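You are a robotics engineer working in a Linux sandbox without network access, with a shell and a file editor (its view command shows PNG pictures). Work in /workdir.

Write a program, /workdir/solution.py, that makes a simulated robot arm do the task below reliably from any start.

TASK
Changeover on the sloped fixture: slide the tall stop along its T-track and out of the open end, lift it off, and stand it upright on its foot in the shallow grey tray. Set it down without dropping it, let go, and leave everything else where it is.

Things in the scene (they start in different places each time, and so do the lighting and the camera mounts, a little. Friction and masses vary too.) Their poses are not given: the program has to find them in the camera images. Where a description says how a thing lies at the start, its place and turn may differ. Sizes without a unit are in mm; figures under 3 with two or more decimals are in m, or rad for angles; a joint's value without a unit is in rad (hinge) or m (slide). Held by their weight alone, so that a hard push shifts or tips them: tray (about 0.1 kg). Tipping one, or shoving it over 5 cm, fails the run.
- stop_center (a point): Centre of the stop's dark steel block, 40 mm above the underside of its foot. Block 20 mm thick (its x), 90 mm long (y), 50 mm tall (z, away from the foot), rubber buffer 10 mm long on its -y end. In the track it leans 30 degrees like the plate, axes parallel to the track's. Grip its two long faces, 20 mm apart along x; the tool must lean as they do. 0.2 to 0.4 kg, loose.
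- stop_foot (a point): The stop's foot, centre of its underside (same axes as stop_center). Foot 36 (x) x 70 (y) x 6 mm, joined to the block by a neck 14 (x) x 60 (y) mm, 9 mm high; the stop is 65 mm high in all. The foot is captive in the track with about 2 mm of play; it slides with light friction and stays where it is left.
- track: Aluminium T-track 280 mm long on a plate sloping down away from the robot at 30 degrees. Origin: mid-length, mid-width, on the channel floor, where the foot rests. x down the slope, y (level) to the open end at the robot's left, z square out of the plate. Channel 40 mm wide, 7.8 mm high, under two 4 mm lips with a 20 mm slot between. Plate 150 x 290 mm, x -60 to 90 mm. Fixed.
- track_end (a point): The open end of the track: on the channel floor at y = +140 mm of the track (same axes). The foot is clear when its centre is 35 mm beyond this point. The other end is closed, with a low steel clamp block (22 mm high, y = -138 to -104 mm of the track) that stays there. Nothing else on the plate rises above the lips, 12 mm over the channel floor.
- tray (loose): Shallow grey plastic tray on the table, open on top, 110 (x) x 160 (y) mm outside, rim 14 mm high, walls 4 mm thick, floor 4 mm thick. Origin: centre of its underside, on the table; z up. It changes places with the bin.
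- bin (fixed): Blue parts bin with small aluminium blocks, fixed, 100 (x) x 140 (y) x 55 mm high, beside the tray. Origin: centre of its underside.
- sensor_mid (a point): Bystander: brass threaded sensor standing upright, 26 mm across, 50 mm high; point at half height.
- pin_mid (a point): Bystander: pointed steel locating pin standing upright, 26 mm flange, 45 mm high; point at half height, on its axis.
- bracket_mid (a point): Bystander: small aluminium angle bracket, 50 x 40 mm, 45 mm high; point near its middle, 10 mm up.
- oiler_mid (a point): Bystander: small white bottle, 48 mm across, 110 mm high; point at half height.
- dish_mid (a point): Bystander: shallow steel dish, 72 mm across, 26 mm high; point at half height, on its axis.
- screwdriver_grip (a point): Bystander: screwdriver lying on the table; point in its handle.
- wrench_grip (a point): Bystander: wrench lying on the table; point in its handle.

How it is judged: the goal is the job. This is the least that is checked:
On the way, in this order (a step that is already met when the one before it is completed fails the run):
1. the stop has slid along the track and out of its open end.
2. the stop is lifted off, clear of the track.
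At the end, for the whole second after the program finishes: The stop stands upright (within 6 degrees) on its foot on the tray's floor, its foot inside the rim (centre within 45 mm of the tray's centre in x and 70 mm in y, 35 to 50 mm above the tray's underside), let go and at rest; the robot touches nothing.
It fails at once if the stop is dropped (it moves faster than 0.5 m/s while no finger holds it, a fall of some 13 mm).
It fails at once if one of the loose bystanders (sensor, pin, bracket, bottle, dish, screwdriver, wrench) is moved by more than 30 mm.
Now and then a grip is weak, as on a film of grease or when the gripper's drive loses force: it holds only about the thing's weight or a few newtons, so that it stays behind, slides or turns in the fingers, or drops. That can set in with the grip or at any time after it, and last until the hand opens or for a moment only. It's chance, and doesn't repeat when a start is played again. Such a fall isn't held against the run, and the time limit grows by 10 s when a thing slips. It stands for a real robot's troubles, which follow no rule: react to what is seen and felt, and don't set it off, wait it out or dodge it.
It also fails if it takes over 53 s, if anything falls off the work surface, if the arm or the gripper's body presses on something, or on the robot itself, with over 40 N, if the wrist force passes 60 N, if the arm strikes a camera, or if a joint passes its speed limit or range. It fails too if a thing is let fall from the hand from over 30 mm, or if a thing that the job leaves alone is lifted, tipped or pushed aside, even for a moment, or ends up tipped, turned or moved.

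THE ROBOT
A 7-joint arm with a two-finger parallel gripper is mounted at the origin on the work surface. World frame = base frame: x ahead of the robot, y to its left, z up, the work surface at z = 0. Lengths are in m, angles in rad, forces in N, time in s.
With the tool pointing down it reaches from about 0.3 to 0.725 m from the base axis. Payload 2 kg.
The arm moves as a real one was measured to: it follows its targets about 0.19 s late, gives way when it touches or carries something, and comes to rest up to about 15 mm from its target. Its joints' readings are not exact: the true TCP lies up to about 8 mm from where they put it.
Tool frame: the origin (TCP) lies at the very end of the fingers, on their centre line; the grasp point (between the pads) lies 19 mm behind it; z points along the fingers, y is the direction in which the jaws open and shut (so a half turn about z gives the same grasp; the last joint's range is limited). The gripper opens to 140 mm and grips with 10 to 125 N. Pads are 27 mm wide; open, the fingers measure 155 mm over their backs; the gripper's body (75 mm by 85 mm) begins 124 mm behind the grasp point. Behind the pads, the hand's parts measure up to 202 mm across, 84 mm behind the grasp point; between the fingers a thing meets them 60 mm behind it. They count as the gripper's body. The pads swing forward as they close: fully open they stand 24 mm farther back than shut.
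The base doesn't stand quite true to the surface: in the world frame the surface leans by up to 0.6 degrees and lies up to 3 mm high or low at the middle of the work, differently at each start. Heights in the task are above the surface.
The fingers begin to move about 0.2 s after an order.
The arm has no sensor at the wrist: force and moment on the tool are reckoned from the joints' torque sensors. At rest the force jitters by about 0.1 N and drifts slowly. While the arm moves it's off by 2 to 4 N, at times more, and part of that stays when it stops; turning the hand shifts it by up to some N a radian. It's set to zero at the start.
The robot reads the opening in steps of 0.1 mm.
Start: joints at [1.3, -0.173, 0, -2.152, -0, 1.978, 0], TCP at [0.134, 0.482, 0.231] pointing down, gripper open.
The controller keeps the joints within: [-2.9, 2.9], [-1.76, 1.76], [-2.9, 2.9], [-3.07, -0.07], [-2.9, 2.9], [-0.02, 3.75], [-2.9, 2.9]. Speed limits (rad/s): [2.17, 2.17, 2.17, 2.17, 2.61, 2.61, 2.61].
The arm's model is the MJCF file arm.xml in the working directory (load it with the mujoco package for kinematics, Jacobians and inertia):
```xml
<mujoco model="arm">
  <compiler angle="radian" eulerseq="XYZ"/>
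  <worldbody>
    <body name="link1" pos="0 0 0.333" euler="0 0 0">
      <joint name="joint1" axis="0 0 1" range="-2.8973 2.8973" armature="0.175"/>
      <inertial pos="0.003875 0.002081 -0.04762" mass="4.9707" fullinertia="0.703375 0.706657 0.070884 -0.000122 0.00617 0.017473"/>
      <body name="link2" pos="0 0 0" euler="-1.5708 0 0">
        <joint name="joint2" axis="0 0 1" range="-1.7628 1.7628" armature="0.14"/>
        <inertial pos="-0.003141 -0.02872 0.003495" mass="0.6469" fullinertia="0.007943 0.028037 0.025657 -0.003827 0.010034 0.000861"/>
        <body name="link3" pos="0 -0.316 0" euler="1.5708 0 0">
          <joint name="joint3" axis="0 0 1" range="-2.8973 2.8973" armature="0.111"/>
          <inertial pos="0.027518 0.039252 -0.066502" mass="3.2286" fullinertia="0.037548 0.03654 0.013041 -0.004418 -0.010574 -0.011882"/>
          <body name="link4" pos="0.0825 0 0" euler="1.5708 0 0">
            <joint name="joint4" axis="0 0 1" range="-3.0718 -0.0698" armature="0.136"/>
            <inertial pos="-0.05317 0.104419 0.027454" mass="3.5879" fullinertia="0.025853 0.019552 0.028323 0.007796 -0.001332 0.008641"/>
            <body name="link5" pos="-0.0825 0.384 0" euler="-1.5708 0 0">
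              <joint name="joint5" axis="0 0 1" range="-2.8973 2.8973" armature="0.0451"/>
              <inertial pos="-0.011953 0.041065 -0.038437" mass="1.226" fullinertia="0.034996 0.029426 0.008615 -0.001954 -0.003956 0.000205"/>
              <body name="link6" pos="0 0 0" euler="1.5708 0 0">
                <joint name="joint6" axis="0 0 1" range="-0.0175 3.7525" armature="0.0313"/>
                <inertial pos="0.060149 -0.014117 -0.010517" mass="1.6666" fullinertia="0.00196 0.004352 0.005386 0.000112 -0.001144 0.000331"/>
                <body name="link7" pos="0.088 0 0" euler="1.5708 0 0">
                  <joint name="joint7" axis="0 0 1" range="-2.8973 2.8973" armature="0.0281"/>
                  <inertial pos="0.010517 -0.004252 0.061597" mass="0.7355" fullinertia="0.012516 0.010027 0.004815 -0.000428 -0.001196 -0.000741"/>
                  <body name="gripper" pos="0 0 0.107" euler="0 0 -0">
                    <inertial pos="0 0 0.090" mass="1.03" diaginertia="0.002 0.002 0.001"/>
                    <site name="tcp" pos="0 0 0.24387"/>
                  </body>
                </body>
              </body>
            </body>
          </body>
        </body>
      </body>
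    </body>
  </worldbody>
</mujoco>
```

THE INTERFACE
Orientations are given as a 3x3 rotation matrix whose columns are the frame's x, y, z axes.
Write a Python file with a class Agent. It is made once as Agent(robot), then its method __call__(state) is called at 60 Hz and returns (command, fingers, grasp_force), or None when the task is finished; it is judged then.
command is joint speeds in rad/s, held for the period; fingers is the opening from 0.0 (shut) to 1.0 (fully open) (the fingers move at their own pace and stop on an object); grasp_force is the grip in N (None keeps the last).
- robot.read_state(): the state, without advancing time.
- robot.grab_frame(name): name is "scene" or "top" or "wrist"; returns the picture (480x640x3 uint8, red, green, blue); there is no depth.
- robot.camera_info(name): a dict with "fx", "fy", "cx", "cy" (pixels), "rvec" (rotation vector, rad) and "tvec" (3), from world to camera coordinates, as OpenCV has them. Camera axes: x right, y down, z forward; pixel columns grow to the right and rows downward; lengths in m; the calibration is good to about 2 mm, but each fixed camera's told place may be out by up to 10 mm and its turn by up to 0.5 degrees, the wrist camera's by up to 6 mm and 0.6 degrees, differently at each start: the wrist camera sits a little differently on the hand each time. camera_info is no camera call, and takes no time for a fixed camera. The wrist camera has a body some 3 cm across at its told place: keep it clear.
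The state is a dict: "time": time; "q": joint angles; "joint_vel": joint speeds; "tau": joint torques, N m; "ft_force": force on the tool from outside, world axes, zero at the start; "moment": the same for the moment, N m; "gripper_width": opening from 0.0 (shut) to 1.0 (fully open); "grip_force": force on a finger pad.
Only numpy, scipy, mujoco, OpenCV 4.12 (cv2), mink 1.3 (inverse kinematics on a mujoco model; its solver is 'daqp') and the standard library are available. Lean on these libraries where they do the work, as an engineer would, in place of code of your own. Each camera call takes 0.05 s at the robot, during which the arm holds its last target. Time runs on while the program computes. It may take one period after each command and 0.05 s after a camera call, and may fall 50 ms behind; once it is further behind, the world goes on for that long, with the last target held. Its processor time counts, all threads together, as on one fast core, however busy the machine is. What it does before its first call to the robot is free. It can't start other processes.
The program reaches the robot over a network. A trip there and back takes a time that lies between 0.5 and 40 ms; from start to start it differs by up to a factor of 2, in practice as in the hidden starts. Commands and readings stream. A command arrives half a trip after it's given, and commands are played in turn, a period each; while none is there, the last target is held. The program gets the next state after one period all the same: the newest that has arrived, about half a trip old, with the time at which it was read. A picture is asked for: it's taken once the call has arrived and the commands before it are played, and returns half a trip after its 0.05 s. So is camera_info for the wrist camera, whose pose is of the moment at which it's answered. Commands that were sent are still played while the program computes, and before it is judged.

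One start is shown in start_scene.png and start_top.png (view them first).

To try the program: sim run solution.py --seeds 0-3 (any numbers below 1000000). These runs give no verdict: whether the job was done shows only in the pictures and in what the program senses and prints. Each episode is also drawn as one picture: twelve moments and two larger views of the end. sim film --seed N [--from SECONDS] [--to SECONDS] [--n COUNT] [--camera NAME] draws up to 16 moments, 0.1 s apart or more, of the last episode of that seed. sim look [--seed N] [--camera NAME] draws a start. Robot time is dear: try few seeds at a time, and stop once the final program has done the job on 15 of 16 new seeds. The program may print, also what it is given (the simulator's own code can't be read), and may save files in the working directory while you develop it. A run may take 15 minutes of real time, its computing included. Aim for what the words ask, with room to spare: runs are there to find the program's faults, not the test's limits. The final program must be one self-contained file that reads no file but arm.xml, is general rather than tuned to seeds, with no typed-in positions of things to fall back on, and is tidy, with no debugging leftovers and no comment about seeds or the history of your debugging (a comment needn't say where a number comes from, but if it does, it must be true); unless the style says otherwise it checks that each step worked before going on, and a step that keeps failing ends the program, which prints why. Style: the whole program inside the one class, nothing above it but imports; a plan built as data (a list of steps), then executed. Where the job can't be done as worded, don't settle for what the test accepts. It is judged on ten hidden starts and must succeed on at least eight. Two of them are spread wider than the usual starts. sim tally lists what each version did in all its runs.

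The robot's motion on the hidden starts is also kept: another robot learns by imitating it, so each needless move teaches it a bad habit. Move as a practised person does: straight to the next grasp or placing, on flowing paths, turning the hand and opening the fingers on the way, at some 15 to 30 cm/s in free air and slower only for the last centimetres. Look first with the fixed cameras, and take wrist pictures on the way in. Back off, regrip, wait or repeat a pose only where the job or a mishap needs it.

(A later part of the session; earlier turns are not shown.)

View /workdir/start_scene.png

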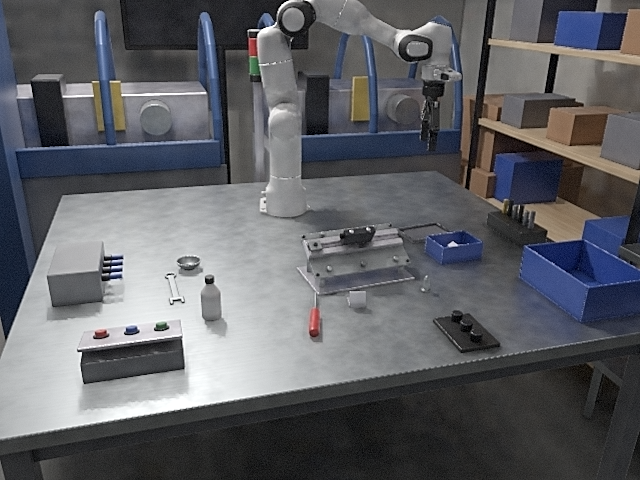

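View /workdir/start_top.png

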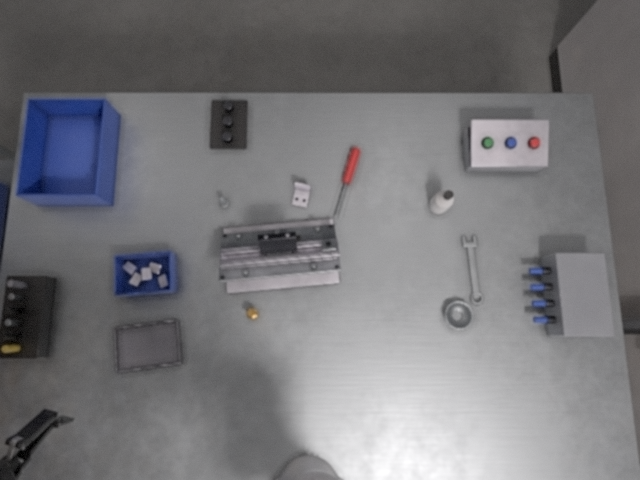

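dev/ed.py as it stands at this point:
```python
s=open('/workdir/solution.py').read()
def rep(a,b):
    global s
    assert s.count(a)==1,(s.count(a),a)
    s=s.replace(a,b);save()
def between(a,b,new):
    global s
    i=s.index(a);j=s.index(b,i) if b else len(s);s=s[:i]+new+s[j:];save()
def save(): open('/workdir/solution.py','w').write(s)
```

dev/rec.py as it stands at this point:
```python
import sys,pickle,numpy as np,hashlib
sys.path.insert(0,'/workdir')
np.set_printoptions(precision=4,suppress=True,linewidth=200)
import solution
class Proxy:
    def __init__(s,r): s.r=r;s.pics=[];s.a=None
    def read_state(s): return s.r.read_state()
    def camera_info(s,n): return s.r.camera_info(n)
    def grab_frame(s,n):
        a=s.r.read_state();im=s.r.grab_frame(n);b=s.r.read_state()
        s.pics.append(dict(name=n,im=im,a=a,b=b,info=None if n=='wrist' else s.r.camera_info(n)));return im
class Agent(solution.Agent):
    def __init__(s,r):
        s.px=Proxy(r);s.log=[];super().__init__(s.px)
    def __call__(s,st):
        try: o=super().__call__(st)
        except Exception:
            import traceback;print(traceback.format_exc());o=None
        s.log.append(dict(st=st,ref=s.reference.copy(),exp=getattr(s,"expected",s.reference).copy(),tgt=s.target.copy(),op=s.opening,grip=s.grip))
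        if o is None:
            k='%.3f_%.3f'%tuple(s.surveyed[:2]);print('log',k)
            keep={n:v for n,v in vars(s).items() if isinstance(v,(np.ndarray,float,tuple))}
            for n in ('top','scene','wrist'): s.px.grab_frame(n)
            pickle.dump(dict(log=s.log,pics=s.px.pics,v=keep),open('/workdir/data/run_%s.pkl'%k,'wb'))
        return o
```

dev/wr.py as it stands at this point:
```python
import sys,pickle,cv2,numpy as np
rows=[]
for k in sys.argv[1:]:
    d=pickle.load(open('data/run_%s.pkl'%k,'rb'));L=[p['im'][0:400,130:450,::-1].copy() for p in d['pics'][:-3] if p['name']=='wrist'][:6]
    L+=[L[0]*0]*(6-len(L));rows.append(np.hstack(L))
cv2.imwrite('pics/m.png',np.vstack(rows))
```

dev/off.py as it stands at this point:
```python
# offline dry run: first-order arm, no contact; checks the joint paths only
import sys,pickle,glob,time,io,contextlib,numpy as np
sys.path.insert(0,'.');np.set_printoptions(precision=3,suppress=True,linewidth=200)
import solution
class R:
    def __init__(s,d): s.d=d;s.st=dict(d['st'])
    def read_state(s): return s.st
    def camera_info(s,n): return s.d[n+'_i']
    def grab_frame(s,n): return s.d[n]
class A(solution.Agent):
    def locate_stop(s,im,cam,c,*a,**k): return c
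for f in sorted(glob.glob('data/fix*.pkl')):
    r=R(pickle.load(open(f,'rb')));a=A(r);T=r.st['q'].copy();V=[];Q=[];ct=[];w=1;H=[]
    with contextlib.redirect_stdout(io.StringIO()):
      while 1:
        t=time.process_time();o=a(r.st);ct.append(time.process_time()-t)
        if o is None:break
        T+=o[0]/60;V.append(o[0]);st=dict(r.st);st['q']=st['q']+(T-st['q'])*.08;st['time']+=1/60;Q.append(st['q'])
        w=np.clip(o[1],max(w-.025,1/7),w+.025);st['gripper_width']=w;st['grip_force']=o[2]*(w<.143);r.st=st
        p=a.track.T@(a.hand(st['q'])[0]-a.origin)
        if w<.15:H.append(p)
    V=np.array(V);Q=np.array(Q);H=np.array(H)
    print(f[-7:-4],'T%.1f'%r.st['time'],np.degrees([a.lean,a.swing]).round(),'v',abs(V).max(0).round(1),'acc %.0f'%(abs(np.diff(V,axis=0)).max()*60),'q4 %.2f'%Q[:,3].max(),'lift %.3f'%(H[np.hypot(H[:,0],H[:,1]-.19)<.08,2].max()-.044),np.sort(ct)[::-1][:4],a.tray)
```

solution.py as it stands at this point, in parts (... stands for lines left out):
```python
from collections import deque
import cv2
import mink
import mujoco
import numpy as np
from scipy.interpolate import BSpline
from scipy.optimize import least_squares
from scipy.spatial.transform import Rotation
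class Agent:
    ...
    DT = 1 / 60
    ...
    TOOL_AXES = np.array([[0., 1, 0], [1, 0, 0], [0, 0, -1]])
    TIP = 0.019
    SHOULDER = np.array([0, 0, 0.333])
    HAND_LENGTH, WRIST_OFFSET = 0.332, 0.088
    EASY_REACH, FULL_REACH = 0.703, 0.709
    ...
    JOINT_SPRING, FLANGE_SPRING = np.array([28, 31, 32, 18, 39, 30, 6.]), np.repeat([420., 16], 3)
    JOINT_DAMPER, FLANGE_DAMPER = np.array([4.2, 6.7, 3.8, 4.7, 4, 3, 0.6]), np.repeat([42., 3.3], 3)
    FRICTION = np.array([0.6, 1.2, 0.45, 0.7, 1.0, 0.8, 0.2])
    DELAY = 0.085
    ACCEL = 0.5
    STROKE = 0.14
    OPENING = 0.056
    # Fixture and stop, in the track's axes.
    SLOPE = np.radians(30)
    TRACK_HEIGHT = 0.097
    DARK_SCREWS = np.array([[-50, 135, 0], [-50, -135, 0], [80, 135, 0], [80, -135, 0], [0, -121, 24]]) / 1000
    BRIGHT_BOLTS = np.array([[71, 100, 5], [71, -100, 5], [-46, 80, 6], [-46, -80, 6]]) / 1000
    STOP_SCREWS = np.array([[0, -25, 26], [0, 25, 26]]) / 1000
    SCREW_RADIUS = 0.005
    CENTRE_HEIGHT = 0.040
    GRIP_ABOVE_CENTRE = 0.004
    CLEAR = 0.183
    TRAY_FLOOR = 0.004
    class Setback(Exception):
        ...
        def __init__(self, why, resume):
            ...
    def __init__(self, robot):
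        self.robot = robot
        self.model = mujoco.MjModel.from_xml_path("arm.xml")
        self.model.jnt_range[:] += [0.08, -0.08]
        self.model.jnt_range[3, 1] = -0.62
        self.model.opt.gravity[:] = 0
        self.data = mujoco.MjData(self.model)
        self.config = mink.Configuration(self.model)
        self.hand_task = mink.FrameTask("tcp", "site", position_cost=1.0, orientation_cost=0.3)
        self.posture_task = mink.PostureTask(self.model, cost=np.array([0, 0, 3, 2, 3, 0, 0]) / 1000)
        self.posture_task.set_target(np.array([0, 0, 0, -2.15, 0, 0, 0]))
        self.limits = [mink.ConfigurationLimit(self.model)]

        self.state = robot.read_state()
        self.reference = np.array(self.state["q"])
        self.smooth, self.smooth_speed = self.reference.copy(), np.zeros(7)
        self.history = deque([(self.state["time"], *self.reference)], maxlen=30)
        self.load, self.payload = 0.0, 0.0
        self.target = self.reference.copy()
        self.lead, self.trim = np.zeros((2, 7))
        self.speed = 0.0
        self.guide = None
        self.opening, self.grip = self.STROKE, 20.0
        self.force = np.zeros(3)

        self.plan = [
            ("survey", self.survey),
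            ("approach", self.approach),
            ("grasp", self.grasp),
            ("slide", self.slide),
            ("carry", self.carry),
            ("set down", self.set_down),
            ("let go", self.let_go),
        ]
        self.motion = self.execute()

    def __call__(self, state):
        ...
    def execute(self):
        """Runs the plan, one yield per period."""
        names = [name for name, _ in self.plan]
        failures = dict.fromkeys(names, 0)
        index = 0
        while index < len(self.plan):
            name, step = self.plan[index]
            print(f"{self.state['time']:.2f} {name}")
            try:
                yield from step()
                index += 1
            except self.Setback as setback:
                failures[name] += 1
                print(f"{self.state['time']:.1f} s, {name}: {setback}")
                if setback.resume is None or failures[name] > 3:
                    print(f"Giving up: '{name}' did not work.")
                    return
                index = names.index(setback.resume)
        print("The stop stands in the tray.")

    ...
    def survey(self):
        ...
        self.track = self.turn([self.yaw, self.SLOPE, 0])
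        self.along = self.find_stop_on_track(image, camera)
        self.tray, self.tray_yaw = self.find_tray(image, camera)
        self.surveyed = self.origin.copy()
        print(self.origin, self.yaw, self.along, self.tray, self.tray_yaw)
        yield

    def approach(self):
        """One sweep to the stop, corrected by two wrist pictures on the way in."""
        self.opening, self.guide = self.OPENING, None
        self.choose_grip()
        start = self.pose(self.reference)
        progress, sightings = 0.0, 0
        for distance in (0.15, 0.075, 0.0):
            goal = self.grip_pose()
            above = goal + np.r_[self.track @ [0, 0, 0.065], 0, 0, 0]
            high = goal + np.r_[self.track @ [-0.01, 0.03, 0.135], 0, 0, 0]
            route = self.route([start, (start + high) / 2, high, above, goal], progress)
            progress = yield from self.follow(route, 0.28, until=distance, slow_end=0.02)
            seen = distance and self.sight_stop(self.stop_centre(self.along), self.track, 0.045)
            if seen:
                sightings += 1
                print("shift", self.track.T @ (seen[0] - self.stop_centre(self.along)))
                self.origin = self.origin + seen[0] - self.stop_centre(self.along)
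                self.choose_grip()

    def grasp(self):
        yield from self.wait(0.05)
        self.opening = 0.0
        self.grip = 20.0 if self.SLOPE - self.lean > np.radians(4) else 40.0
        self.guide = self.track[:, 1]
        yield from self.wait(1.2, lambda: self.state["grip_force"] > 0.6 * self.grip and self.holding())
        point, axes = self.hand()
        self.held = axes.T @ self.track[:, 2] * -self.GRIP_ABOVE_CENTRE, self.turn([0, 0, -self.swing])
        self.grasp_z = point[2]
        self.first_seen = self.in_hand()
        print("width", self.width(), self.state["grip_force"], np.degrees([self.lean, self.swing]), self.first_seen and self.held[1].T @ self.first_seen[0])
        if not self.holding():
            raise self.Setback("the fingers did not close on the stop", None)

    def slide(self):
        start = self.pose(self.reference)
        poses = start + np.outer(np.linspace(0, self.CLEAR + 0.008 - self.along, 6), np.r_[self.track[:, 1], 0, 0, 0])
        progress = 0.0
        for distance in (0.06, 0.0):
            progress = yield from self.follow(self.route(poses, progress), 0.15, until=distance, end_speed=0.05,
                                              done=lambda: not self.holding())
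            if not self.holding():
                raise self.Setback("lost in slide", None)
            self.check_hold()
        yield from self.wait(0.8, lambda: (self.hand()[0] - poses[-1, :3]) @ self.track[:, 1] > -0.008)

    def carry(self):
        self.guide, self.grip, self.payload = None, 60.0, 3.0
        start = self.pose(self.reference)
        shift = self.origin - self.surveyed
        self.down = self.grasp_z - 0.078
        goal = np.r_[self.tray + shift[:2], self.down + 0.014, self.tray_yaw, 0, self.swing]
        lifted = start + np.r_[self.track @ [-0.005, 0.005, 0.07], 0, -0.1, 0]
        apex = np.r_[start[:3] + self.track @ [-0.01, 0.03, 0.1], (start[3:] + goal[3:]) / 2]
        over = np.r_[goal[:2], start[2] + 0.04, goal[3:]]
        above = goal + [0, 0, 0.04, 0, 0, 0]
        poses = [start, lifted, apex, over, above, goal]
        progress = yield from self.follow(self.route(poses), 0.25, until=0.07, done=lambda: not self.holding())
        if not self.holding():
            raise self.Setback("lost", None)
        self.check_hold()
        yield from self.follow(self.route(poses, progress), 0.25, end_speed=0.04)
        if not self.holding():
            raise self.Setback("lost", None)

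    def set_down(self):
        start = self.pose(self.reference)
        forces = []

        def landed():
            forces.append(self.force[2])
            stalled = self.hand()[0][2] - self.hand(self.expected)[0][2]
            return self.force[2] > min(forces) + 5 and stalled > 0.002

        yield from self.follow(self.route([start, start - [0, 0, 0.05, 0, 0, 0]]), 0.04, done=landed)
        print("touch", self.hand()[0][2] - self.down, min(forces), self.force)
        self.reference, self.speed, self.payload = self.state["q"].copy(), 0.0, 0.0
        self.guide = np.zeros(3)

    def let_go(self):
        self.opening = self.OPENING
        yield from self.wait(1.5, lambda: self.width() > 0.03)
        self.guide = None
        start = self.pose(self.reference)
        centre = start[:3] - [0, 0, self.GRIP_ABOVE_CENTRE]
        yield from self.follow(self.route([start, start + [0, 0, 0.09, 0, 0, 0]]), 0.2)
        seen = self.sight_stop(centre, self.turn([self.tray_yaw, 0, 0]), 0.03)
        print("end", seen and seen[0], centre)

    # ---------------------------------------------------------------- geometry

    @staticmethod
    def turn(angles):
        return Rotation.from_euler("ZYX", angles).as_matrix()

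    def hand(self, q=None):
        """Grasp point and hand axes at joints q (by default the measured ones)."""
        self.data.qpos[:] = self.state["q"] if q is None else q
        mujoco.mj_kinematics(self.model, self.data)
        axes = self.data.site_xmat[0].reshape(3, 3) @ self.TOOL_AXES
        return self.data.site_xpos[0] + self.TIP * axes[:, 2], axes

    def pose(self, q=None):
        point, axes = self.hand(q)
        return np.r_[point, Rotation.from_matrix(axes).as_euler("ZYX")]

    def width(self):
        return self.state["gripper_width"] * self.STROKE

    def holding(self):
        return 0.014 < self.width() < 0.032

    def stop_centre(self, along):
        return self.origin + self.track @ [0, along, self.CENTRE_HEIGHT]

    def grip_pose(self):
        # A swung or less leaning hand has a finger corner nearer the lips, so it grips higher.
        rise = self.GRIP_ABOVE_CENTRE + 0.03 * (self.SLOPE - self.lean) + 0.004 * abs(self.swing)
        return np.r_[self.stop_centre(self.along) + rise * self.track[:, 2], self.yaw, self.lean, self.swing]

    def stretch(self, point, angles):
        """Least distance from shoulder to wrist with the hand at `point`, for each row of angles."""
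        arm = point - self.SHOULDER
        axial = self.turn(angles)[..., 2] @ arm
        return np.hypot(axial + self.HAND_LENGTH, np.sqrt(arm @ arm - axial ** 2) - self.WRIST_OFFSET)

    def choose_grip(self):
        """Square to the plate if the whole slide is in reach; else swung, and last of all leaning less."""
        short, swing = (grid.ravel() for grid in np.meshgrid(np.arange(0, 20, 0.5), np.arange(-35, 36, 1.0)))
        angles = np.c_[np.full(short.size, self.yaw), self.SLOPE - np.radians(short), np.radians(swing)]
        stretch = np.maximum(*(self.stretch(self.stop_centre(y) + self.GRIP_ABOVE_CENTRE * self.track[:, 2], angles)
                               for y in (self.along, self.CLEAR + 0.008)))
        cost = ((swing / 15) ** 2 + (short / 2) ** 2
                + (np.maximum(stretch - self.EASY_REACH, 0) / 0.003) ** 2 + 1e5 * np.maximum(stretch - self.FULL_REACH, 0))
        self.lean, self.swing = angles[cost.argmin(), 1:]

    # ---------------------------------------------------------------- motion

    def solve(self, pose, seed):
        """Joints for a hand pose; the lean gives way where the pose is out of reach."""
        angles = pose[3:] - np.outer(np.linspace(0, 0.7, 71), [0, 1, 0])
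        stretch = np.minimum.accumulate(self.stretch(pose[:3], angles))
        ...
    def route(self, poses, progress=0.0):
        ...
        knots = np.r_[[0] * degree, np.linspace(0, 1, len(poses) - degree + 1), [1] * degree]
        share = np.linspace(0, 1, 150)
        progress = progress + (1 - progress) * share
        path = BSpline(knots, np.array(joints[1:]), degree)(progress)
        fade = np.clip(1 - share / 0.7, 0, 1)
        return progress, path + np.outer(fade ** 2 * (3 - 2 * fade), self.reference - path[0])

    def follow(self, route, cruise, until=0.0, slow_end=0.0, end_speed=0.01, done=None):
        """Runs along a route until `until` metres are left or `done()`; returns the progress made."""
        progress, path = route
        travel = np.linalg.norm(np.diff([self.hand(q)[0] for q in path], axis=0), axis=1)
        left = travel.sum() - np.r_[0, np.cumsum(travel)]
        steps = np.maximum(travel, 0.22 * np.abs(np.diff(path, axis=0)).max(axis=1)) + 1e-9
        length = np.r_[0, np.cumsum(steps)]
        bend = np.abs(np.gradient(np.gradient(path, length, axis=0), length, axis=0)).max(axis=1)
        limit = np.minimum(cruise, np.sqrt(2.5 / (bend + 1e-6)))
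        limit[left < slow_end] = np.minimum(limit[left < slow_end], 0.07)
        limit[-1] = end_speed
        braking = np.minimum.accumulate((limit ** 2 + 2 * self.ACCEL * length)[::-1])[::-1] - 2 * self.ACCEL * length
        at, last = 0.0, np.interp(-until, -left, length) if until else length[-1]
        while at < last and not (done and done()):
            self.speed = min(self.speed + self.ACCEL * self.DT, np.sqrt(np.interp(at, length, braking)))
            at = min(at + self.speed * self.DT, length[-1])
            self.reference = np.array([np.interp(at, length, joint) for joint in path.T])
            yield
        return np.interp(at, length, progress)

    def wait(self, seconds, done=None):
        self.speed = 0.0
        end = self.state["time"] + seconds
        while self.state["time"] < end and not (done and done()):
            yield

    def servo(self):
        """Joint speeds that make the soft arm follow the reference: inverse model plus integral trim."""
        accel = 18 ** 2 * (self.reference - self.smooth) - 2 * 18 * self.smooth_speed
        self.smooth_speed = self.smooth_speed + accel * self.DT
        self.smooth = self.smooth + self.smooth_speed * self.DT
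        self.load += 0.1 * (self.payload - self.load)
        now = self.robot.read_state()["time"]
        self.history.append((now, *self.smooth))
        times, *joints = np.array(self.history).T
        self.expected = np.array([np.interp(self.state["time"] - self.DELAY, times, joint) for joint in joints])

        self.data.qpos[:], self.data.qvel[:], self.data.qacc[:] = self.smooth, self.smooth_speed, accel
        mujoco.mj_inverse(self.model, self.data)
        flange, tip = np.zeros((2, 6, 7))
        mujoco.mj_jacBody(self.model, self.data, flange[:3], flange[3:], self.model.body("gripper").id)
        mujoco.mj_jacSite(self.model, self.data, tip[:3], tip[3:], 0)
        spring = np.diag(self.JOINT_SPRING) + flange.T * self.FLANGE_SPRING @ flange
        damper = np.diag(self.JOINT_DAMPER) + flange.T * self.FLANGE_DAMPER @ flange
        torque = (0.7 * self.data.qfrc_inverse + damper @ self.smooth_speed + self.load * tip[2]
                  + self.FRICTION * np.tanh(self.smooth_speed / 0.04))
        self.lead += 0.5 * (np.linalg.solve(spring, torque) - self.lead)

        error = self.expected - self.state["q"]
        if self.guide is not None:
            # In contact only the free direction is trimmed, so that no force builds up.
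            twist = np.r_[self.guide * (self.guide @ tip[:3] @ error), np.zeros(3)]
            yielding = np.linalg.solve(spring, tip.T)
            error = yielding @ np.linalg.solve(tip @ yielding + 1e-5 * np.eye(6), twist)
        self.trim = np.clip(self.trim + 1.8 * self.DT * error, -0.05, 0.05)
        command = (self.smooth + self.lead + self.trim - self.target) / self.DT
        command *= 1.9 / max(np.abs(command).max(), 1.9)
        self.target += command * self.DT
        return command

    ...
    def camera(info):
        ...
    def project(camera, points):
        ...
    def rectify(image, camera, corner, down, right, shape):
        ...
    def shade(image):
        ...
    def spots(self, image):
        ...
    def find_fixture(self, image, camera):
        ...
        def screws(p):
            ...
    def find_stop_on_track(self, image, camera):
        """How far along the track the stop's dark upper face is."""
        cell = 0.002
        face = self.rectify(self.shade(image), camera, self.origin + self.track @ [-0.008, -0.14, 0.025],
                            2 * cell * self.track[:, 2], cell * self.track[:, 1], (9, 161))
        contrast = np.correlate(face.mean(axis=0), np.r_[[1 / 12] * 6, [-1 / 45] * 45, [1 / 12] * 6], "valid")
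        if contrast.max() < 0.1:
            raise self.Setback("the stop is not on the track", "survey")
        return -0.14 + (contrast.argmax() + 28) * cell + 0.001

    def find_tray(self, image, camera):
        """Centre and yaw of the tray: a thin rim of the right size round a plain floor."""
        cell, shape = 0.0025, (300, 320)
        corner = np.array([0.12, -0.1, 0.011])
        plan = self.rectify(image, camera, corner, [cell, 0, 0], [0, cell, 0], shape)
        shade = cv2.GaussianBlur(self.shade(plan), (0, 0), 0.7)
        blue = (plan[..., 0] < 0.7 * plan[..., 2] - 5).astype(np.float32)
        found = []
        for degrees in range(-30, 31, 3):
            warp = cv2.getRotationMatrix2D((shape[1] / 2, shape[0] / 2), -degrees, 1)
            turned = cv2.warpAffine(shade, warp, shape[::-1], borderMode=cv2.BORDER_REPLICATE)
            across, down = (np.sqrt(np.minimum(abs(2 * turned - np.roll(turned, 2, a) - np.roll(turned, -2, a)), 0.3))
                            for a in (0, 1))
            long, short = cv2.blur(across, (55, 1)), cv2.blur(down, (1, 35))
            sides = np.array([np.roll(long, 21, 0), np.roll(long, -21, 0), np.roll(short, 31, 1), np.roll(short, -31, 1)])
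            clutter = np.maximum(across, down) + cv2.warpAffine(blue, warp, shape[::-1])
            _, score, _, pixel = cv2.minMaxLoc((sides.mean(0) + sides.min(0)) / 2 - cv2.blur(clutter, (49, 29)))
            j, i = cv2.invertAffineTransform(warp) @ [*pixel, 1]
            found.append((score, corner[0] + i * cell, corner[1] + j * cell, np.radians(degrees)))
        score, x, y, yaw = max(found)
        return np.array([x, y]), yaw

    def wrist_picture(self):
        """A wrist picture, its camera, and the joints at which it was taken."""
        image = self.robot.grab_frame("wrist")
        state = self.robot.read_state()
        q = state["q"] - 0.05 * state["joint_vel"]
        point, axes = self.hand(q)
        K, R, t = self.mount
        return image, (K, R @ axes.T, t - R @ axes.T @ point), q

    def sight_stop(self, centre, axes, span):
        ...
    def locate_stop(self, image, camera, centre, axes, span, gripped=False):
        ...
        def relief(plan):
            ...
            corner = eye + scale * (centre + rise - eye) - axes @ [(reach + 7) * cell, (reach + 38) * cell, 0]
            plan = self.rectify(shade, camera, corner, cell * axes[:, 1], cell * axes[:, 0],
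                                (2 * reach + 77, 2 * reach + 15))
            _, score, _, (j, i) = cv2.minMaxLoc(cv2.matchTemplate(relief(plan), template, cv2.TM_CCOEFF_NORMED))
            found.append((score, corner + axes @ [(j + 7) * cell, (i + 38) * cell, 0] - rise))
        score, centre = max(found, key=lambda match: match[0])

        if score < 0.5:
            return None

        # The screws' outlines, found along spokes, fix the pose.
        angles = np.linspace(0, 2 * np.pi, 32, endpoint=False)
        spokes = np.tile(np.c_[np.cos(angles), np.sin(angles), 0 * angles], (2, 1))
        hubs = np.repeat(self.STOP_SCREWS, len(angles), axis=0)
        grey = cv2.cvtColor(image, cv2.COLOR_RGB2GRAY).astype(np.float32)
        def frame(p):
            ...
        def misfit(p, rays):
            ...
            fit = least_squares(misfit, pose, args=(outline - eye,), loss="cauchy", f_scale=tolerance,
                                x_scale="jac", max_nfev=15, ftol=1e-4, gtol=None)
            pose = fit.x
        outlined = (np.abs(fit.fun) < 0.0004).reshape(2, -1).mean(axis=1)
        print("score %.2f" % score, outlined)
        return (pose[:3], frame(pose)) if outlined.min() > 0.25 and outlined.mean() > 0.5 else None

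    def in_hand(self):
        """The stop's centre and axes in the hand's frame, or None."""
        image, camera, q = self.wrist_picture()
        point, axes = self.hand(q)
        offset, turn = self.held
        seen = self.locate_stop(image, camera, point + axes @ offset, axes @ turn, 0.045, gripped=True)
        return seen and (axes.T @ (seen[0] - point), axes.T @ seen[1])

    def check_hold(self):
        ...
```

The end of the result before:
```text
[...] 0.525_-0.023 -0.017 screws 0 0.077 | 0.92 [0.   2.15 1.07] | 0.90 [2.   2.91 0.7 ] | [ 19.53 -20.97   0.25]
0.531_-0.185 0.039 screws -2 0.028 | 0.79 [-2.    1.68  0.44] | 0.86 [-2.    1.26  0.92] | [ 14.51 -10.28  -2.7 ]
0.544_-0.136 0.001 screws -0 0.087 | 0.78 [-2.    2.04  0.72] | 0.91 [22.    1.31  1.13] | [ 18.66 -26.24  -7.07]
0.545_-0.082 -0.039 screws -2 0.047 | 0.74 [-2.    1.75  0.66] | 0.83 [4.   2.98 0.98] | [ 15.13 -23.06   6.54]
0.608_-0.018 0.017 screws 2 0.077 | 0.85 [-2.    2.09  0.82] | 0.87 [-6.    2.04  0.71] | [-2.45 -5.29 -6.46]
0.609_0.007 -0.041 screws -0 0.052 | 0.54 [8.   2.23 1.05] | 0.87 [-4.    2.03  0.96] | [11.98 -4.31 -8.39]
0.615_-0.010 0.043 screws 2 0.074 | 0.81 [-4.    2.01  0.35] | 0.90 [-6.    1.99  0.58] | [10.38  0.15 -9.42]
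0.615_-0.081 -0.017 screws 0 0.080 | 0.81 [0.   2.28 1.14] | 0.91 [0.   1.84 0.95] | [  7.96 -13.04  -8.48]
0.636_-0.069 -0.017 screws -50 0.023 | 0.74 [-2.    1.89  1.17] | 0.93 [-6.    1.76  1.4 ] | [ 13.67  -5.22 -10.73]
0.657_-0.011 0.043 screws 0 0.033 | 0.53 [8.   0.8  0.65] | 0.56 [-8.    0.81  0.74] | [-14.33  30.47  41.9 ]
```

```bash
cd /workdir; cat > dev/fin.py <<'E'
import sys,pickle,glob,time,os,numpy as np,io,contextlib,cv2
sys.path.insert(0,'.');np.set_printoptions(precision=0,suppress=True,linewidth=200)
import solution
class R:
    def read_state(s): return {'q':np.zeros(7),'time':0}
a=solution.Agent(R());L=[]
for f in sorted(glob.glob('data/run*'),key=os.path.getmtime)[-int(sys.argv[1]):]:
    d=pickle.load(open(f,'rb'));v=d['v'];p=d['pics'][-1]
    q=p['b']['q'];pt,ax=a.hand(q);K,Rm,t=v['mount'];cam=(K,Rm@ax.T,t-Rm@ax.T@pt)
    c=v['tray']+(v['origin']-v['surveyed'])[:2]
    im=a.rectify(p['im'],cam,np.r_[c+[.1,.12],.011],[-.001,0,0],[0,-.001,0],(200,240))[...,::-1].copy()
    A=a.turn([v['tray_yaw'],0,0]);P=np.array([[.055,.08,0],[.055,-.08,0],[-.055,-.08,0],[-.055,.08,0]])@A.T
    cv2.polylines(im,[np.int32(np.c_[120-P[:,1]*1e3,100-P[:,0]*1e3])],True,(0,255,0));cv2.putText(im,f[9:-4]+str((v['origin']-v['surveyed'])[:2]*1e3),(0,12),0,.4,(0,255,255));L.append(im)
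L+=[L[0]*0]*(-len(L)%5);cv2.imwrite('pics/m.png',cv2.resize(np.vstack([np.hstack(L[i:i+5]) for i in range(0,len(L),5)]),None,fx=1.4,fy=1.4))
E
python dev/fin.py 20
```

View /workdir/pics/m.png

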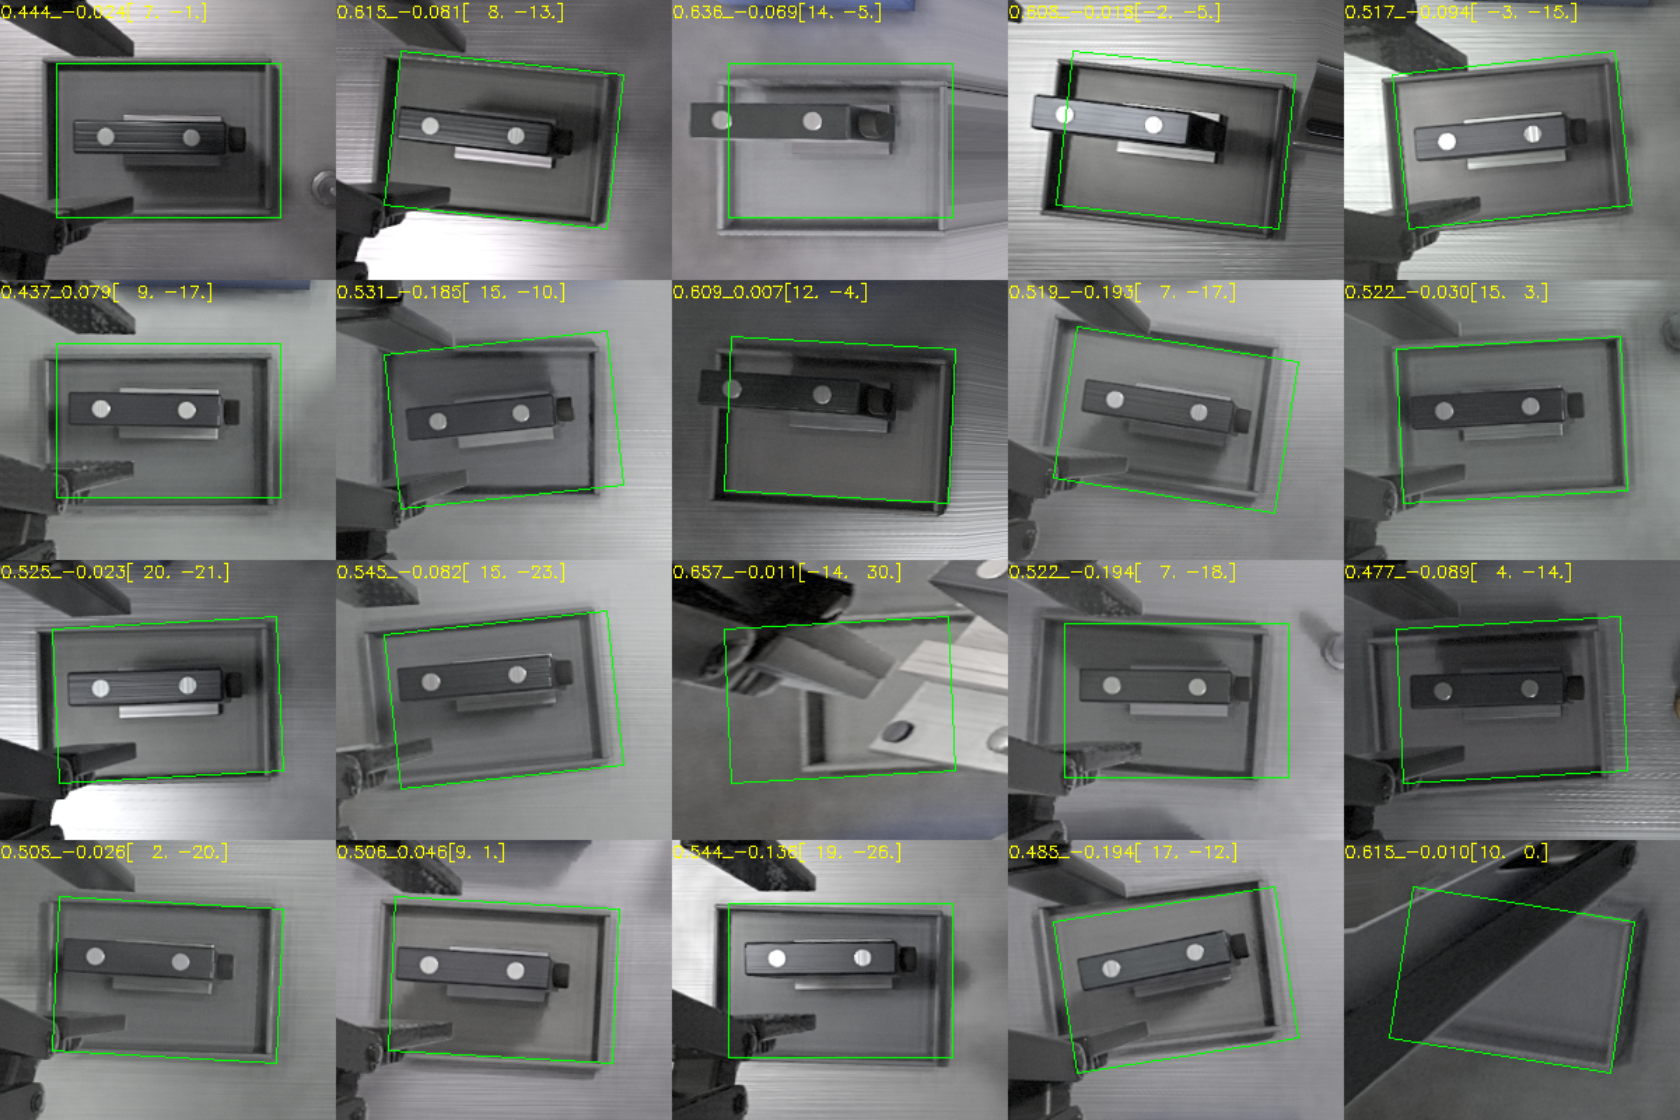

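```bash
cd /workdir; python - <<'E'
import sys;sys.path.insert(0,'dev')
from ed import *
rep("TRACK_HEIGHT = 0.097","TRACK_HEIGHT = 0.092")
between("    def approach(self):","    # -------",'''    def approach(self):
        """One sweep to the stop, corrected by wrist pictures on the way in."""
        self.opening, self.guide = self.OPENING, None
        self.choose_grip()
        start = self.pose(self.reference)
        progress, sighted, surest = 0.0, False, 0.5
        for distance in (0.15, 0.07):
            route = self.route(self.way_in(start), progress)
            progress = yield from self.follow(route, 0.28, slow_end=0.02,
                                              done=lambda: self.left < 0.045 or self.left < distance and self.in_view())
            image, camera, _ = self.wrist_picture()
            seen = self.locate_stop(image, camera, self.stop_centre(self.along), self.track, 0.05)
            if seen:
                sighted = True
                print("shift", self.track.T @ (seen[0] - self.stop_centre(self.along)))
                self.origin = self.origin + seen[0] - self.stop_centre(self.along)
                shift, certainty = self.find_track_shift(image, camera)
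                print("track", shift, certainty)
                if certainty > surest:
                    self.origin, self.along, surest = self.origin + shift * self.track[:, 1], self.along - shift, certainty
                self.choose_grip()
        if not sighted:
            raise self.Setback("the wrist camera does not see the stop", "approach")
        yield from self.follow(self.route(self.way_in(start), progress), 0.28, slow_end=0.02)

    def regrip(self):
        """Opens the hand and goes back along the track to where the stop stayed."""
        self.halt()
        self.opening = self.OPENING
        yield from self.wait(1.0, lambda: self.width() > self.OPENING - 0.005)
        self.guide = None
        behind = (self.hand()[0] - self.origin) @ self.track[:, 1] - 0.04
        image, camera, _ = self.wrist_picture()
        seen = self.locate_stop(image, camera, self.stop_centre(behind), self.track, 0.075)
        place = seen and self.track.T @ (seen[0] - self.stop_centre(0))
        print("regrip at", place, behind)
        if not seen or np.hypot(place[0], place[2]) > 0.02:
            raise self.Setback("the stop is no longer in the track", None)
        self.along = place[1]
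        self.choose_grip()
        yield from self.follow(self.route(np.linspace(self.pose(self.reference), self.grip_pose(), 4)), 0.15)

    def grasp(self):
        yield from self.wait(0.05)
        self.opening, self.guide = 0.0, self.track[:, 1]
        self.grip = 22.0 if self.SLOPE - self.lean > np.radians(4) else 40.0
        yield from self.wait(1.2, lambda: self.state["grip_force"] > 0.85 * self.grip and self.holding())
        if not self.holding():
            raise self.Setback("the fingers did not close on the stop", "regrip")
        point, axes = self.hand()
        turn = self.turn([0, 0, -self.swing])
        self.held = turn @ [0, 0, -self.grip_rise()], turn
        self.floor = (point + axes @ self.held[0] - self.CENTRE_HEIGHT * self.track[:, 2])[2] - self.TRACK_HEIGHT + self.TRAY_FLOOR
        self.mark = None
        if self.slip() is None:
            raise self.Setback("the stop is not between the fingers", "regrip")
        print("width", self.width(), self.state["grip_force"], np.degrees([self.lean, self.swing]))

    def slide(self):
        """Draws the stop out of the track, checking the hold before the foot leaves it and again after."""
        start = self.pose(self.reference)
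        direction, distance = self.track[:, 1], self.CLEAR + 0.006 - self.along
        poses = start + np.outer(np.linspace(0, distance, 6), np.r_[direction, 0, 0, 0])
        progress, lag = 0.0, 0.0
        for left in (0.06, 0.0) if distance > 0.07 else (0.0,):
            progress = yield from self.follow(self.route(poses, progress), 0.15, end_speed=0.05,
                                              done=lambda: self.left < left or not self.holding())
            before = self.held[0]
            slip = self.slip() if self.holding() else None
            if slip is None:
                raise self.Setback("the stop stayed behind", "regrip")
            lag -= self.hand()[1] @ (self.held[0] - before) @ direction
            weak = left and self.state["grip_force"] < 0.8 * self.grip
            if (slip or weak) and self.CLEAR - left - lag < 0.14:
                raise self.Setback("the grip is weak", "regrip")
        if lag > 0.004:
            self.along = self.CLEAR - lag
            raise self.Setback("the stop slipped back in the fingers", "slide")
        yield from self.wait(0.8, lambda: (self.hand()[0] - poses[-1, :3]) @ direction > -0.006)

    def carry(self):
        """Lifts the stop off and turns it upright on the way to the tray."""
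        self.guide, self.grip, self.payload = None, 60.0, 3.0
        start, pull = self.pose(self.reference), self.force[2]

        def caught():
            return self.force[2] < pull - 13 and np.linalg.norm(self.hand()[0] - start[:3]) < 0.02

        goal = self.hover_pose()
        lifted = start + np.r_[self.track @ [-0.005, 0.005, 0.07], 0, -0.1, 0]
        apex = np.r_[start[:3] + self.track @ [-0.01, 0.03, 0.1], (start[3:] + goal[3:]) / 2]

        def way():
            end = self.hover_pose()
            return [start, lifted, apex, np.r_[end[:2], start[2] + 0.04, end[3:]], end + [0, 0, 0.04, 0, 0, 0], end]

        progress = yield from self.follow(self.route(way()), 0.25,
                                          done=lambda: self.left < 0.08 or caught() or not self.holding())
        if caught():
            self.reference, self.speed, self.payload = self.solve(start, self.reference), 0.0, 0.0
            self.guide, self.along = self.track[:, 1], self.CLEAR - 0.015
            yield from self.wait(0.4)
            raise self.Setback("the foot is still under the lips", "slide")
        if self.holding():
            self.slip()
            yield from self.follow(self.route(way(), progress), 0.25, end_speed=0.04, done=lambda: not self.holding())
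        if not self.holding():
            raise self.Setback("the stop fell out of the hand", None)

    def set_down(self):
        """Lowers the stop until the tray bears it."""
        start = self.pose(self.reference)
        forces = []

        def landed():
            forces.append(self.force[2])
            stalled = self.hand()[0][2] - self.hand(self.expected)[0][2]
            return self.force[2] > min(forces) + 5 and stalled > 0.002

        yield from self.follow(self.route([start, start - [0, 0, 0.045, 0, 0, 0]]), 0.04, done=landed)
        print("touch", self.hand()[0][2] - self.hover_pose()[2] + 0.014, min(forces), self.force)
        self.halt()
        self.guide = np.zeros(3)

    def let_go(self):
        self.opening = self.OPENING
        yield from self.wait(1.5, lambda: self.width() > 0.03)
        self.guide = None
        start = self.pose(self.reference)
        centre = start[:3] - [0, 0, self.GRIP_ABOVE_CENTRE]
        yield from self.follow(self.route([start, start + [0, 0, 0.09, 0, 0, 0]]), 0.2)
        image, camera, _ = self.wrist_picture()
        seen = self.locate_stop(image, camera, centre, self.turn([self.tray_yaw, 0, 0]), 0.03)
        print("end", seen and seen[0], centre)

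''')
between("    def grip_pose","    def stretch",'''    def grip_rise(self):
        """A swung or less leaning hand has a finger corner nearer the lips, so it grips higher."""
        return self.GRIP_ABOVE_CENTRE + 0.025 * (self.SLOPE - self.lean) + 0.004 * abs(self.swing)

    def grip_pose(self):
        return np.r_[self.stop_centre(self.along) + self.grip_rise() * self.track[:, 2], self.yaw, self.lean, self.swing]

    def way_in(self, start):
        goal, side = self.grip_pose(), -0.4 * np.tan(self.swing)
        above = goal + np.r_[self.track @ [0, 0.065 * side, 0.065], 0, 0, 0]
        high = goal + np.r_[self.track @ [-0.01, 0.025 + 0.135 * side, 0.135], 0, 0, 0]
        return [start, (start + high) / 2, high, above, goal]

    def hover_pose(self):
        """The hand pose that holds the stop upright just above the middle of the tray."""
        offset, turn = self.held
        axes = self.turn([self.tray_yaw, 0, 0]) @ turn.T
        # The top and wrist cameras disagree about the fixture; half of that is put down to the top camera.
        centre = np.r_[self.tray + (self.origin - self.surveyed)[:2] / 2, self.floor + self.CENTRE_HEIGHT + 0.014]
        return np.r_[centre - axes @ offset, Rotation.from_matrix(axes).as_euler("ZYX")]

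''')
rep("cruise, until=0.0, slow_end","cruise, slow_end")
rep('"""Runs along a route until `until` metres are left or `done()`; returns the progress made."""','"""Runs along a route to its end or until `done()`; returns the progress made.\n\n        Meanwhile `self.left` is the distance still to go.\n        """')
rep('''        at, last = 0.0, np.interp(-until, -left, length) if until else length[-1]
        while at < last and not''','''        at, self.left = 0.0, left[0]
        while at < length[-1] and not''')
rep('''            self.reference = np.array([np.interp(at, length, joint) for joint in path.T])
''','''            self.reference = np.array([np.interp(at, length, joint) for joint in path.T])
            self.left = np.interp(at, length, left)
''')
rep("    def wait(self",'''    def halt(self):
        """Stays where the arm is, without the load."""
        self.reference, self.speed, self.payload = np.array(self.state["q"]), 0.0, 0.0

    def wait(self''')
rep('''        self.trim = np.clip(self.trim + 1.8 * self.DT * error, -0.05, 0.05)
''','''        if now > self.pictured + 0.35:  # the hold during a picture upsets the motion for a moment
            self.trim = np.clip(self.trim + 1.8 * self.DT * error, -0.05, 0.05)
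''')
rep("        self.force = np.zeros(3)\n","        self.force = np.zeros(3)\n        self.pictured = 0.0\n")
between("    def wrist_picture","    def locate_stop",'''    def find_track_shift(self, image, camera):
        """How far along itself the track lies from where it was thought, and how clearly the screws say so."""
        cell, votes = 0.002, 0
        image = cv2.GaussianBlur(image, (0, 0), 1.0)
        for screw in self.DARK_SCREWS:
            corner = self.origin + self.track @ (screw - [8 * cell, 29 * cell, 0])
            dark, _ = self.spots(self.rectify(image, camera, corner, cell * self.track[:, 1],
                                              cell * self.track[:, 0], (59, 17)))
            votes = votes + np.sqrt(np.minimum(dark[5:-5, 5:-5].max(axis=1) / 0.08, 1))
        votes = np.convolve(votes, [0.25, 0.5, 0.25], "same")
        best = votes.argmax()
        return (best - 24) * cell, votes[best] - votes[abs(np.arange(len(votes)) - best) > 4].max()

    def wrist_camera(self, q):
        point, axes = self.hand(q)
        K, R, t = self.mount
        return K, R @ axes.T, t - R @ axes.T @ point

    def wrist_picture(self):
        """A wrist picture, its camera, and the joints at which it was taken."""
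        image = self.robot.grab_frame("wrist")
        state = self.robot.read_state()
        self.pictured = state["time"]
        q = state["q"] - 0.05 * state["joint_vel"]
        return image, self.wrist_camera(q), q

    def in_view(self):
        """Whether the stop's screws should be well inside the wrist picture."""
        screws = self.stop_centre(self.along) + self.STOP_SCREWS @ self.track.T
        return bool((abs(self.project(self.wrist_camera(self.state["q"]), screws) - [320, 240]) < [260, 205]).all())

''')
between("    def in_hand",None,'''    def slip(self):
        """Looks at the stop in the fingers: whether it has moved since the last look, or None if it is not seen."""
        image, camera, q = self.wrist_picture()
        point, axes = self.hand(q)
        offset, turn = self.held
        seen = self.locate_stop(image, camera, point + axes @ offset, axes @ turn, 0.045, gripped=True)
        if not seen:
            return None
        # The bearing of the nearer screw is measured far more surely than the whole pose.
        row = self.project(camera, seen[0] + seen[1] @ self.STOP_SCREWS[0])[1]
        moved = self.mark is not None and abs(row - self.mark) > 7
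        print("row", row - (self.mark or row), turn.T @ axes.T @ (seen[0] - point) * 1000)
        if moved or self.mark is None:
            self.mark = row
        if moved:
            tilt = Rotation.from_matrix(axes.T @ seen[1]).as_euler("ZYX")[2]
            self.held = axes.T @ (seen[0] - point) * [0, 1, 1], self.turn([0, 0, tilt])
        return moved
''')
between("        contrast = np.correlate","    def find_tray",'''        contrast = np.correlate(face.mean(axis=0), np.r_[[1 / 12] * 6, [-1 / 45] * 45, [1 / 12] * 6], "valid")
        top = self.rectify(self.spots(image)[1], camera, self.origin + self.track @ [0, -0.14, 0.066],
                           cell * self.track[:, 0], cell * self.track[:, 1], (3, 141)).max(axis=0)
        score = contrast + 4 * np.sqrt(top[16:-40] * top[41:-15])
        if score.max() < 0.15:
            raise self.Setback("the stop is not on the track", "survey")
        return -0.14 + (score.argmax() + 28.5) * cell

''')
rep("(9, 161))","(9, 141))");rep("the stop's dark upper face is.","the stop is, from its dark face and two bright screws.")
rep('''            ("grasp", self.grasp),''','''            ("regrip", self.regrip),
            ("grasp", self.grasp),''')
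rep('''                index += 1
''','''                index += 1 + (name == "approach")
''')
rep("        if score < 0.5:\n","        if score < (0.5 if gripped else 0.62):\n")
E
sed -i 's/def locate_stop(s,im,cam,c,\*a,\*\*k): return c/def locate_stop(s,im,cam,c,A,*a,**k): return c,A\n    def find_track_shift(s,*a): return 0,0/; s/,a.tray)$/,"%.3f"%a.along)/' dev/off.py
cat > dev/sum.sh <<'E'
grep -v -E "drawn|printed:|^ *[0-9.]+ (survey|approach|grasp|slide|carry|set down|let go)$" | sed 's/peaks (.*): //' | sed -E 's/([0-9]\.[0-9]{4})[0-9]+/\1/g' | tr -s ' ' | paste -s -d'|' | sed 's/seed \([0-9]*\):/\n\nSEED \1:/g'
E
python dev/off.py; sim run dev/rec.py --seeds 19-22 | bash dev/sum.sh
```

```text
000 T9.7 [30.  0.] v [0.7 1.2 0.2 1.  0.1 0.9 0.7] acc 66 q4 -1.50 lift 0.090 [0.195 0.02  0.02  0.019] 0.037
001 T10.4 [30. -2.] v [0.6 1.5 0.3 1.1 0.3 1.3 0.8] acc 82 q4 -0.85 lift 0.074 [0.184 0.024 0.022 0.018] -0.013
002 T9.8 [29. 26.] v [1.5 1.4 1.3 1.2 0.2 1.1 0.8] acc 85 q4 -0.85 lift 0.076 [0.184 0.024 0.021 0.021] 0.019
003 T9.2 [30.  0.] v [0.6 1.1 0.2 1.1 0.2 1.  0.8] acc 60 q4 -1.53 lift 0.098 [0.208 0.026 0.026 0.02 ] -0.011
004 T11.0 [22. 35.] v [1.1 1.9 1.2 1.3 1.5 0.6 1.6] acc 105 q4 -0.80 lift 0.072 [0.231 0.027 0.024 0.022] -0.017
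005 T10.4 [22. 10.] v [0.6 0.9 0.4 0.9 0.1 1.1 0.7] acc 67 q4 -0.81 lift 0.075 [0.202 0.029 0.029 0.023] -0.017
006 T9.7 [29. 19.] v [0.8 1.  0.7 1.  0.2 1.1 0.8] acc 62 q4 -0.86 lift 0.072 [0.156 0.018 0.018 0.017] 0.009
007 T10.3 [30.  0.] v [0.6 1.8 0.3 1.5 0.2 1.4 0.7] acc 104 q4 -0.89 lift 0.075 [0.183 0.021 0.019 0.017] 0.033
008 T9.4 [30.  0.] v [0.6 0.7 0.2 1.5 0.2 1.1 0.8] acc 61 q4 -1.03 lift 0.086 [0.168 0.024 0.021 0.018] -0.017
009 T9.6 [25. -1.] v [0.6 0.7 0.2 0.9 0.1 1.2 0.8] acc 69 q4 -0.83 lift 0.076 [0.172 0.024 0.024 0.022] 0.037
010 T11.2 [28. 26.] v [1.9 1.6 1.9 1.  0.9 1.1 1.3] acc 113 q4 -0.84 lift 0.068 [0.178 0.03  0.023 0.023] -0.041
011 T10.3 [30.  0.] v [0.6 1.8 0.3 1.5 0.1 1.4 0.7] acc 102 q4 -0.90 lift 0.073 [0.161 0.02  0.019 0.017] 0.039
012 T9.3 [30.  0.] v [0.7 1.  0.3 1.1 0.2 1.1 0.8] acc 67 q4 -1.46 lift 0.066 [0.168 0.02  0.019 0.018] -0.033
013 T9.5 [30.  0.] v [0.6 1.2 0.2 1.5 0.1 1.2 0.7] acc 71 q4 -1.04 lift 0.070 [0.163 0.021 0.019 0.017] 0.041
014 T11.0 [30.  0.] v [0.6 1.5 0.3 1.5 0.2 1.3 0.8] acc 84 q4 -0.99 lift 0.077 [0.193 0.024 0.024 0.023] -0.001
015 T11.0 [30.  0.] v [0.6 1.  0.2 1.5 0.1 1.2 0.7] acc 70 q4 -0.87 lift 0.068 [0.196 0.023 0.022 0.021] -0.041
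016 T10.3 [30.  0.] v [0.6 1.3 0.3 1.6 0.2 1.2 0.7] acc 71 q4 -1.04 lift 0.071 [0.184 0.021 0.02  0.02 ] -0.055
017 T10.0 [30.  0.] v [0.6 1.3 0.3 1.6 0.2 1.2 0.7] acc 75 q4 -1.03 lift 0.071 [0.195 0.028 0.024 0.023] -0.017
018 T9.9 [30.  0.] v [0.6 1.2 0.3 1.5 0.2 1.2 0.7] acc 72 q4 -1.26 lift 0.066 [0.213 0.022 0.021 0.02 ] 0.001
019 T10.0 [30.  0.] v [0.6 1.5 0.3 1.5 0.2 1.3 0.7] acc 84 q4 -1.14 lift 0.066 [0.222 0.022 0.021 0.021] 0.015
020 T10.8 [30.  0.] v [0.6 1.  0.2 1.4 0.1 1.2 0.7] acc 69 q4 -0.90 lift 0.077 [0.193 0.029 0.027 0.026] -0.047
021 T9.5 [23. 35.] v [1.  1.2 1.  1.2 0.4 1.  0.8] acc 64 q4 -0.81 lift 0.078 [0.212 0.042 0.03  0.02 ] 0.045
022 T9.7 [24. 11.] v [0.9 1.4 0.8 1.2 0.6 1.2 0.8] acc 80 q4 -0.84 lift 0.075 [0.212 0.024 0.021 0.017] 0.045
023 T9.6 [30.  0.] v [0.6 1.5 0.3 1.5 0.2 1.3 0.7] acc 82 q4 -1.03 lift 0.068 [0.171 0.029 0.022 0.02 ] 0.029


SEED 19: ran (11.86 s, 0.1 s of it while the program computed)| {'wrist_N': 7.87, 'joint_speed': 0.43}| [ 0.5054 -0.0266 0.092 ] -0.1698 0.0149 [0.3158 0.367 ] -0.0523| score 0.75 [0.8125 0.9375]| shift [ 0.0026 -0.0193 0.013 ]| track -0.006 1.1513| score 0.86 [1. 0.9375]| shift [ 0.0025 -0.0003 -0.0106]| track 0.0260 0.2143| score 0.77 [1. 0.75]| row 0.0 [ 4.2241 7.3307 -10.0039]| width 0.0188 43.0972 [30. 0.]| score 0.78 [1. 0.75]| row -0.1027 [ 4.2235 7.6545 -10.3068]| score 0.78 [1. 0.75]| row -0.0057 [ 4.2744 7.6034 -10.5877]| score 0.85 [1. 0.7188]| row -0.2561 [ 4.2461 7.1496 -10.0781]| touch 0.0037 -4.3195 [-0.9218 0.7846 1.2867]| score 0.94 [1. 1.]| end [0.3198 0.3573 0.0493] [0.3134 0.3546 0.0489]| The stop stands in the tray.| log 0.505_-0.027|

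SEED 20: ran (12.52 s, 0.1 s of it while the program computed)| {'wrist_N': 5.76, 'joint_speed': 0.38}| [ 0.5229 -0.1955 0.092 ] 0.0127 -0.0470 [0.5225 0.2875] 0.0| score 0.91 [1. 1.]| shift [0.0014 0.0011 0.0075]| track 0.014 0.1372| score 0.92 [1. 1.]| shift [ 0.0002 0.0002 -0.0003]| track 0.0 1.7241| score 0.71 [1. 1.]| row 0.0 [ 0.648 3.1896 -7.9331]| width 0.0188 40.5363 [30. 0.]| score 0.76 [1. 0.9688]| row -0.0637 [ 0.5851 2.5591 -7.033 ]| score 0.79 [1. 0.9688]| row 0.0158 [ 0.5587 2.3443 -6.7516]| score 0.80 [1. 1.]| row -0.2681 [ 0.6665 2.6881 -7.206 ]| touch -0.0005 -2.7876 [-1.5963 -0.6277 3.3661]| score 0.83 [1. 1.]| end [0.5289 0.288 0.0492] [0.5245 0.2896 0.0485]| The stop stands in the tray.| log 0.523_-0.195|

SEED 21: ran (11.41 s, 0.09 s of it while the program computed)| {'wrist_N': 8.54, 'joint_speed': 0.55}| [ 0.6584 -0.0112 0.092 ] -0.1639 0.0449 [0.6374 0.2574] 0.0523| score 0.80 [1. 1.]| shift [ 0.0004 -0.0201 -0.0011]| track -0.002 0.7384| score 0.89 [1. 1.]| shift [ 0.0008 0.0028 -0.0026]| track -0.002 1.0644| score 0.88 [0.875 0.5938]| row 0.0 [ 2.3875 7.9359 -14.5725]| width 0.0222 21.3002 [23.5 35. ]| score 0.92 [0.9062 0.6562]| row -0.9340 [ 1.7292 4.9108 -12.5652]| score 0.93 [0.9062 0.6562]| row -0.0517 [ 1.8142 4.6458 -12.5456]| score 0.85 [0.9375 0.5938]| row 1.8071 [ 0.2281 -4.5155 -7.607 ]| touch 0.0043 -2.7714 [-0.8539 0.1536 2.3554]| score 0.81 [1. 1.]| end [0.6388 0.244 0.0436] [0.6344 0.2478 0.0508]| The stop stands in the tray.| log 0.658_-0.011|

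SEED 22: ran (11.62 s, 0.09 s of it while the program computed)| {'wrist_N': 14.97, 'joint_speed': 0.56}| [ 0.6163 -0.0099 0.092 ] 0.0577 0.0449 [0.4389 0.3291] -0.1570| score 0.91 [1. 1.]| shift [ 0.01 -0.0033 0.0021]| track -0.002 1.5687| score 0.88 [1. 1.]| shift [ 0.0002 0.0011 -0.0017]| track -0.002 1.3113| score 0.80 [1. 1.]| row 0.0 [ 1.8917 8.4139 -17.3561]| width 0.0223 22.9326 [23. 11.]| score 0.80 [1. 1.]| row -1.9236 [ 1.7245 9.1206 -17.7427]| score 0.83 [1. 0.9688]| row -2.7898 [ 1.7395 7.7908 -16.3884]| score 0.76 [1. 0.9688]| row -0.3121 [-0.4092 -0.6033 -7.3512]| touch 0.0035 -5.2602 [-2.5352 -0.983 0.143 ]| score 0.86 [1. 1.]| end [0.4441 0.3251 0.0428] [0.4427 0.3265 0.0476]| The stop stands in the tray.| log 0.616_-0.010|4 run
```

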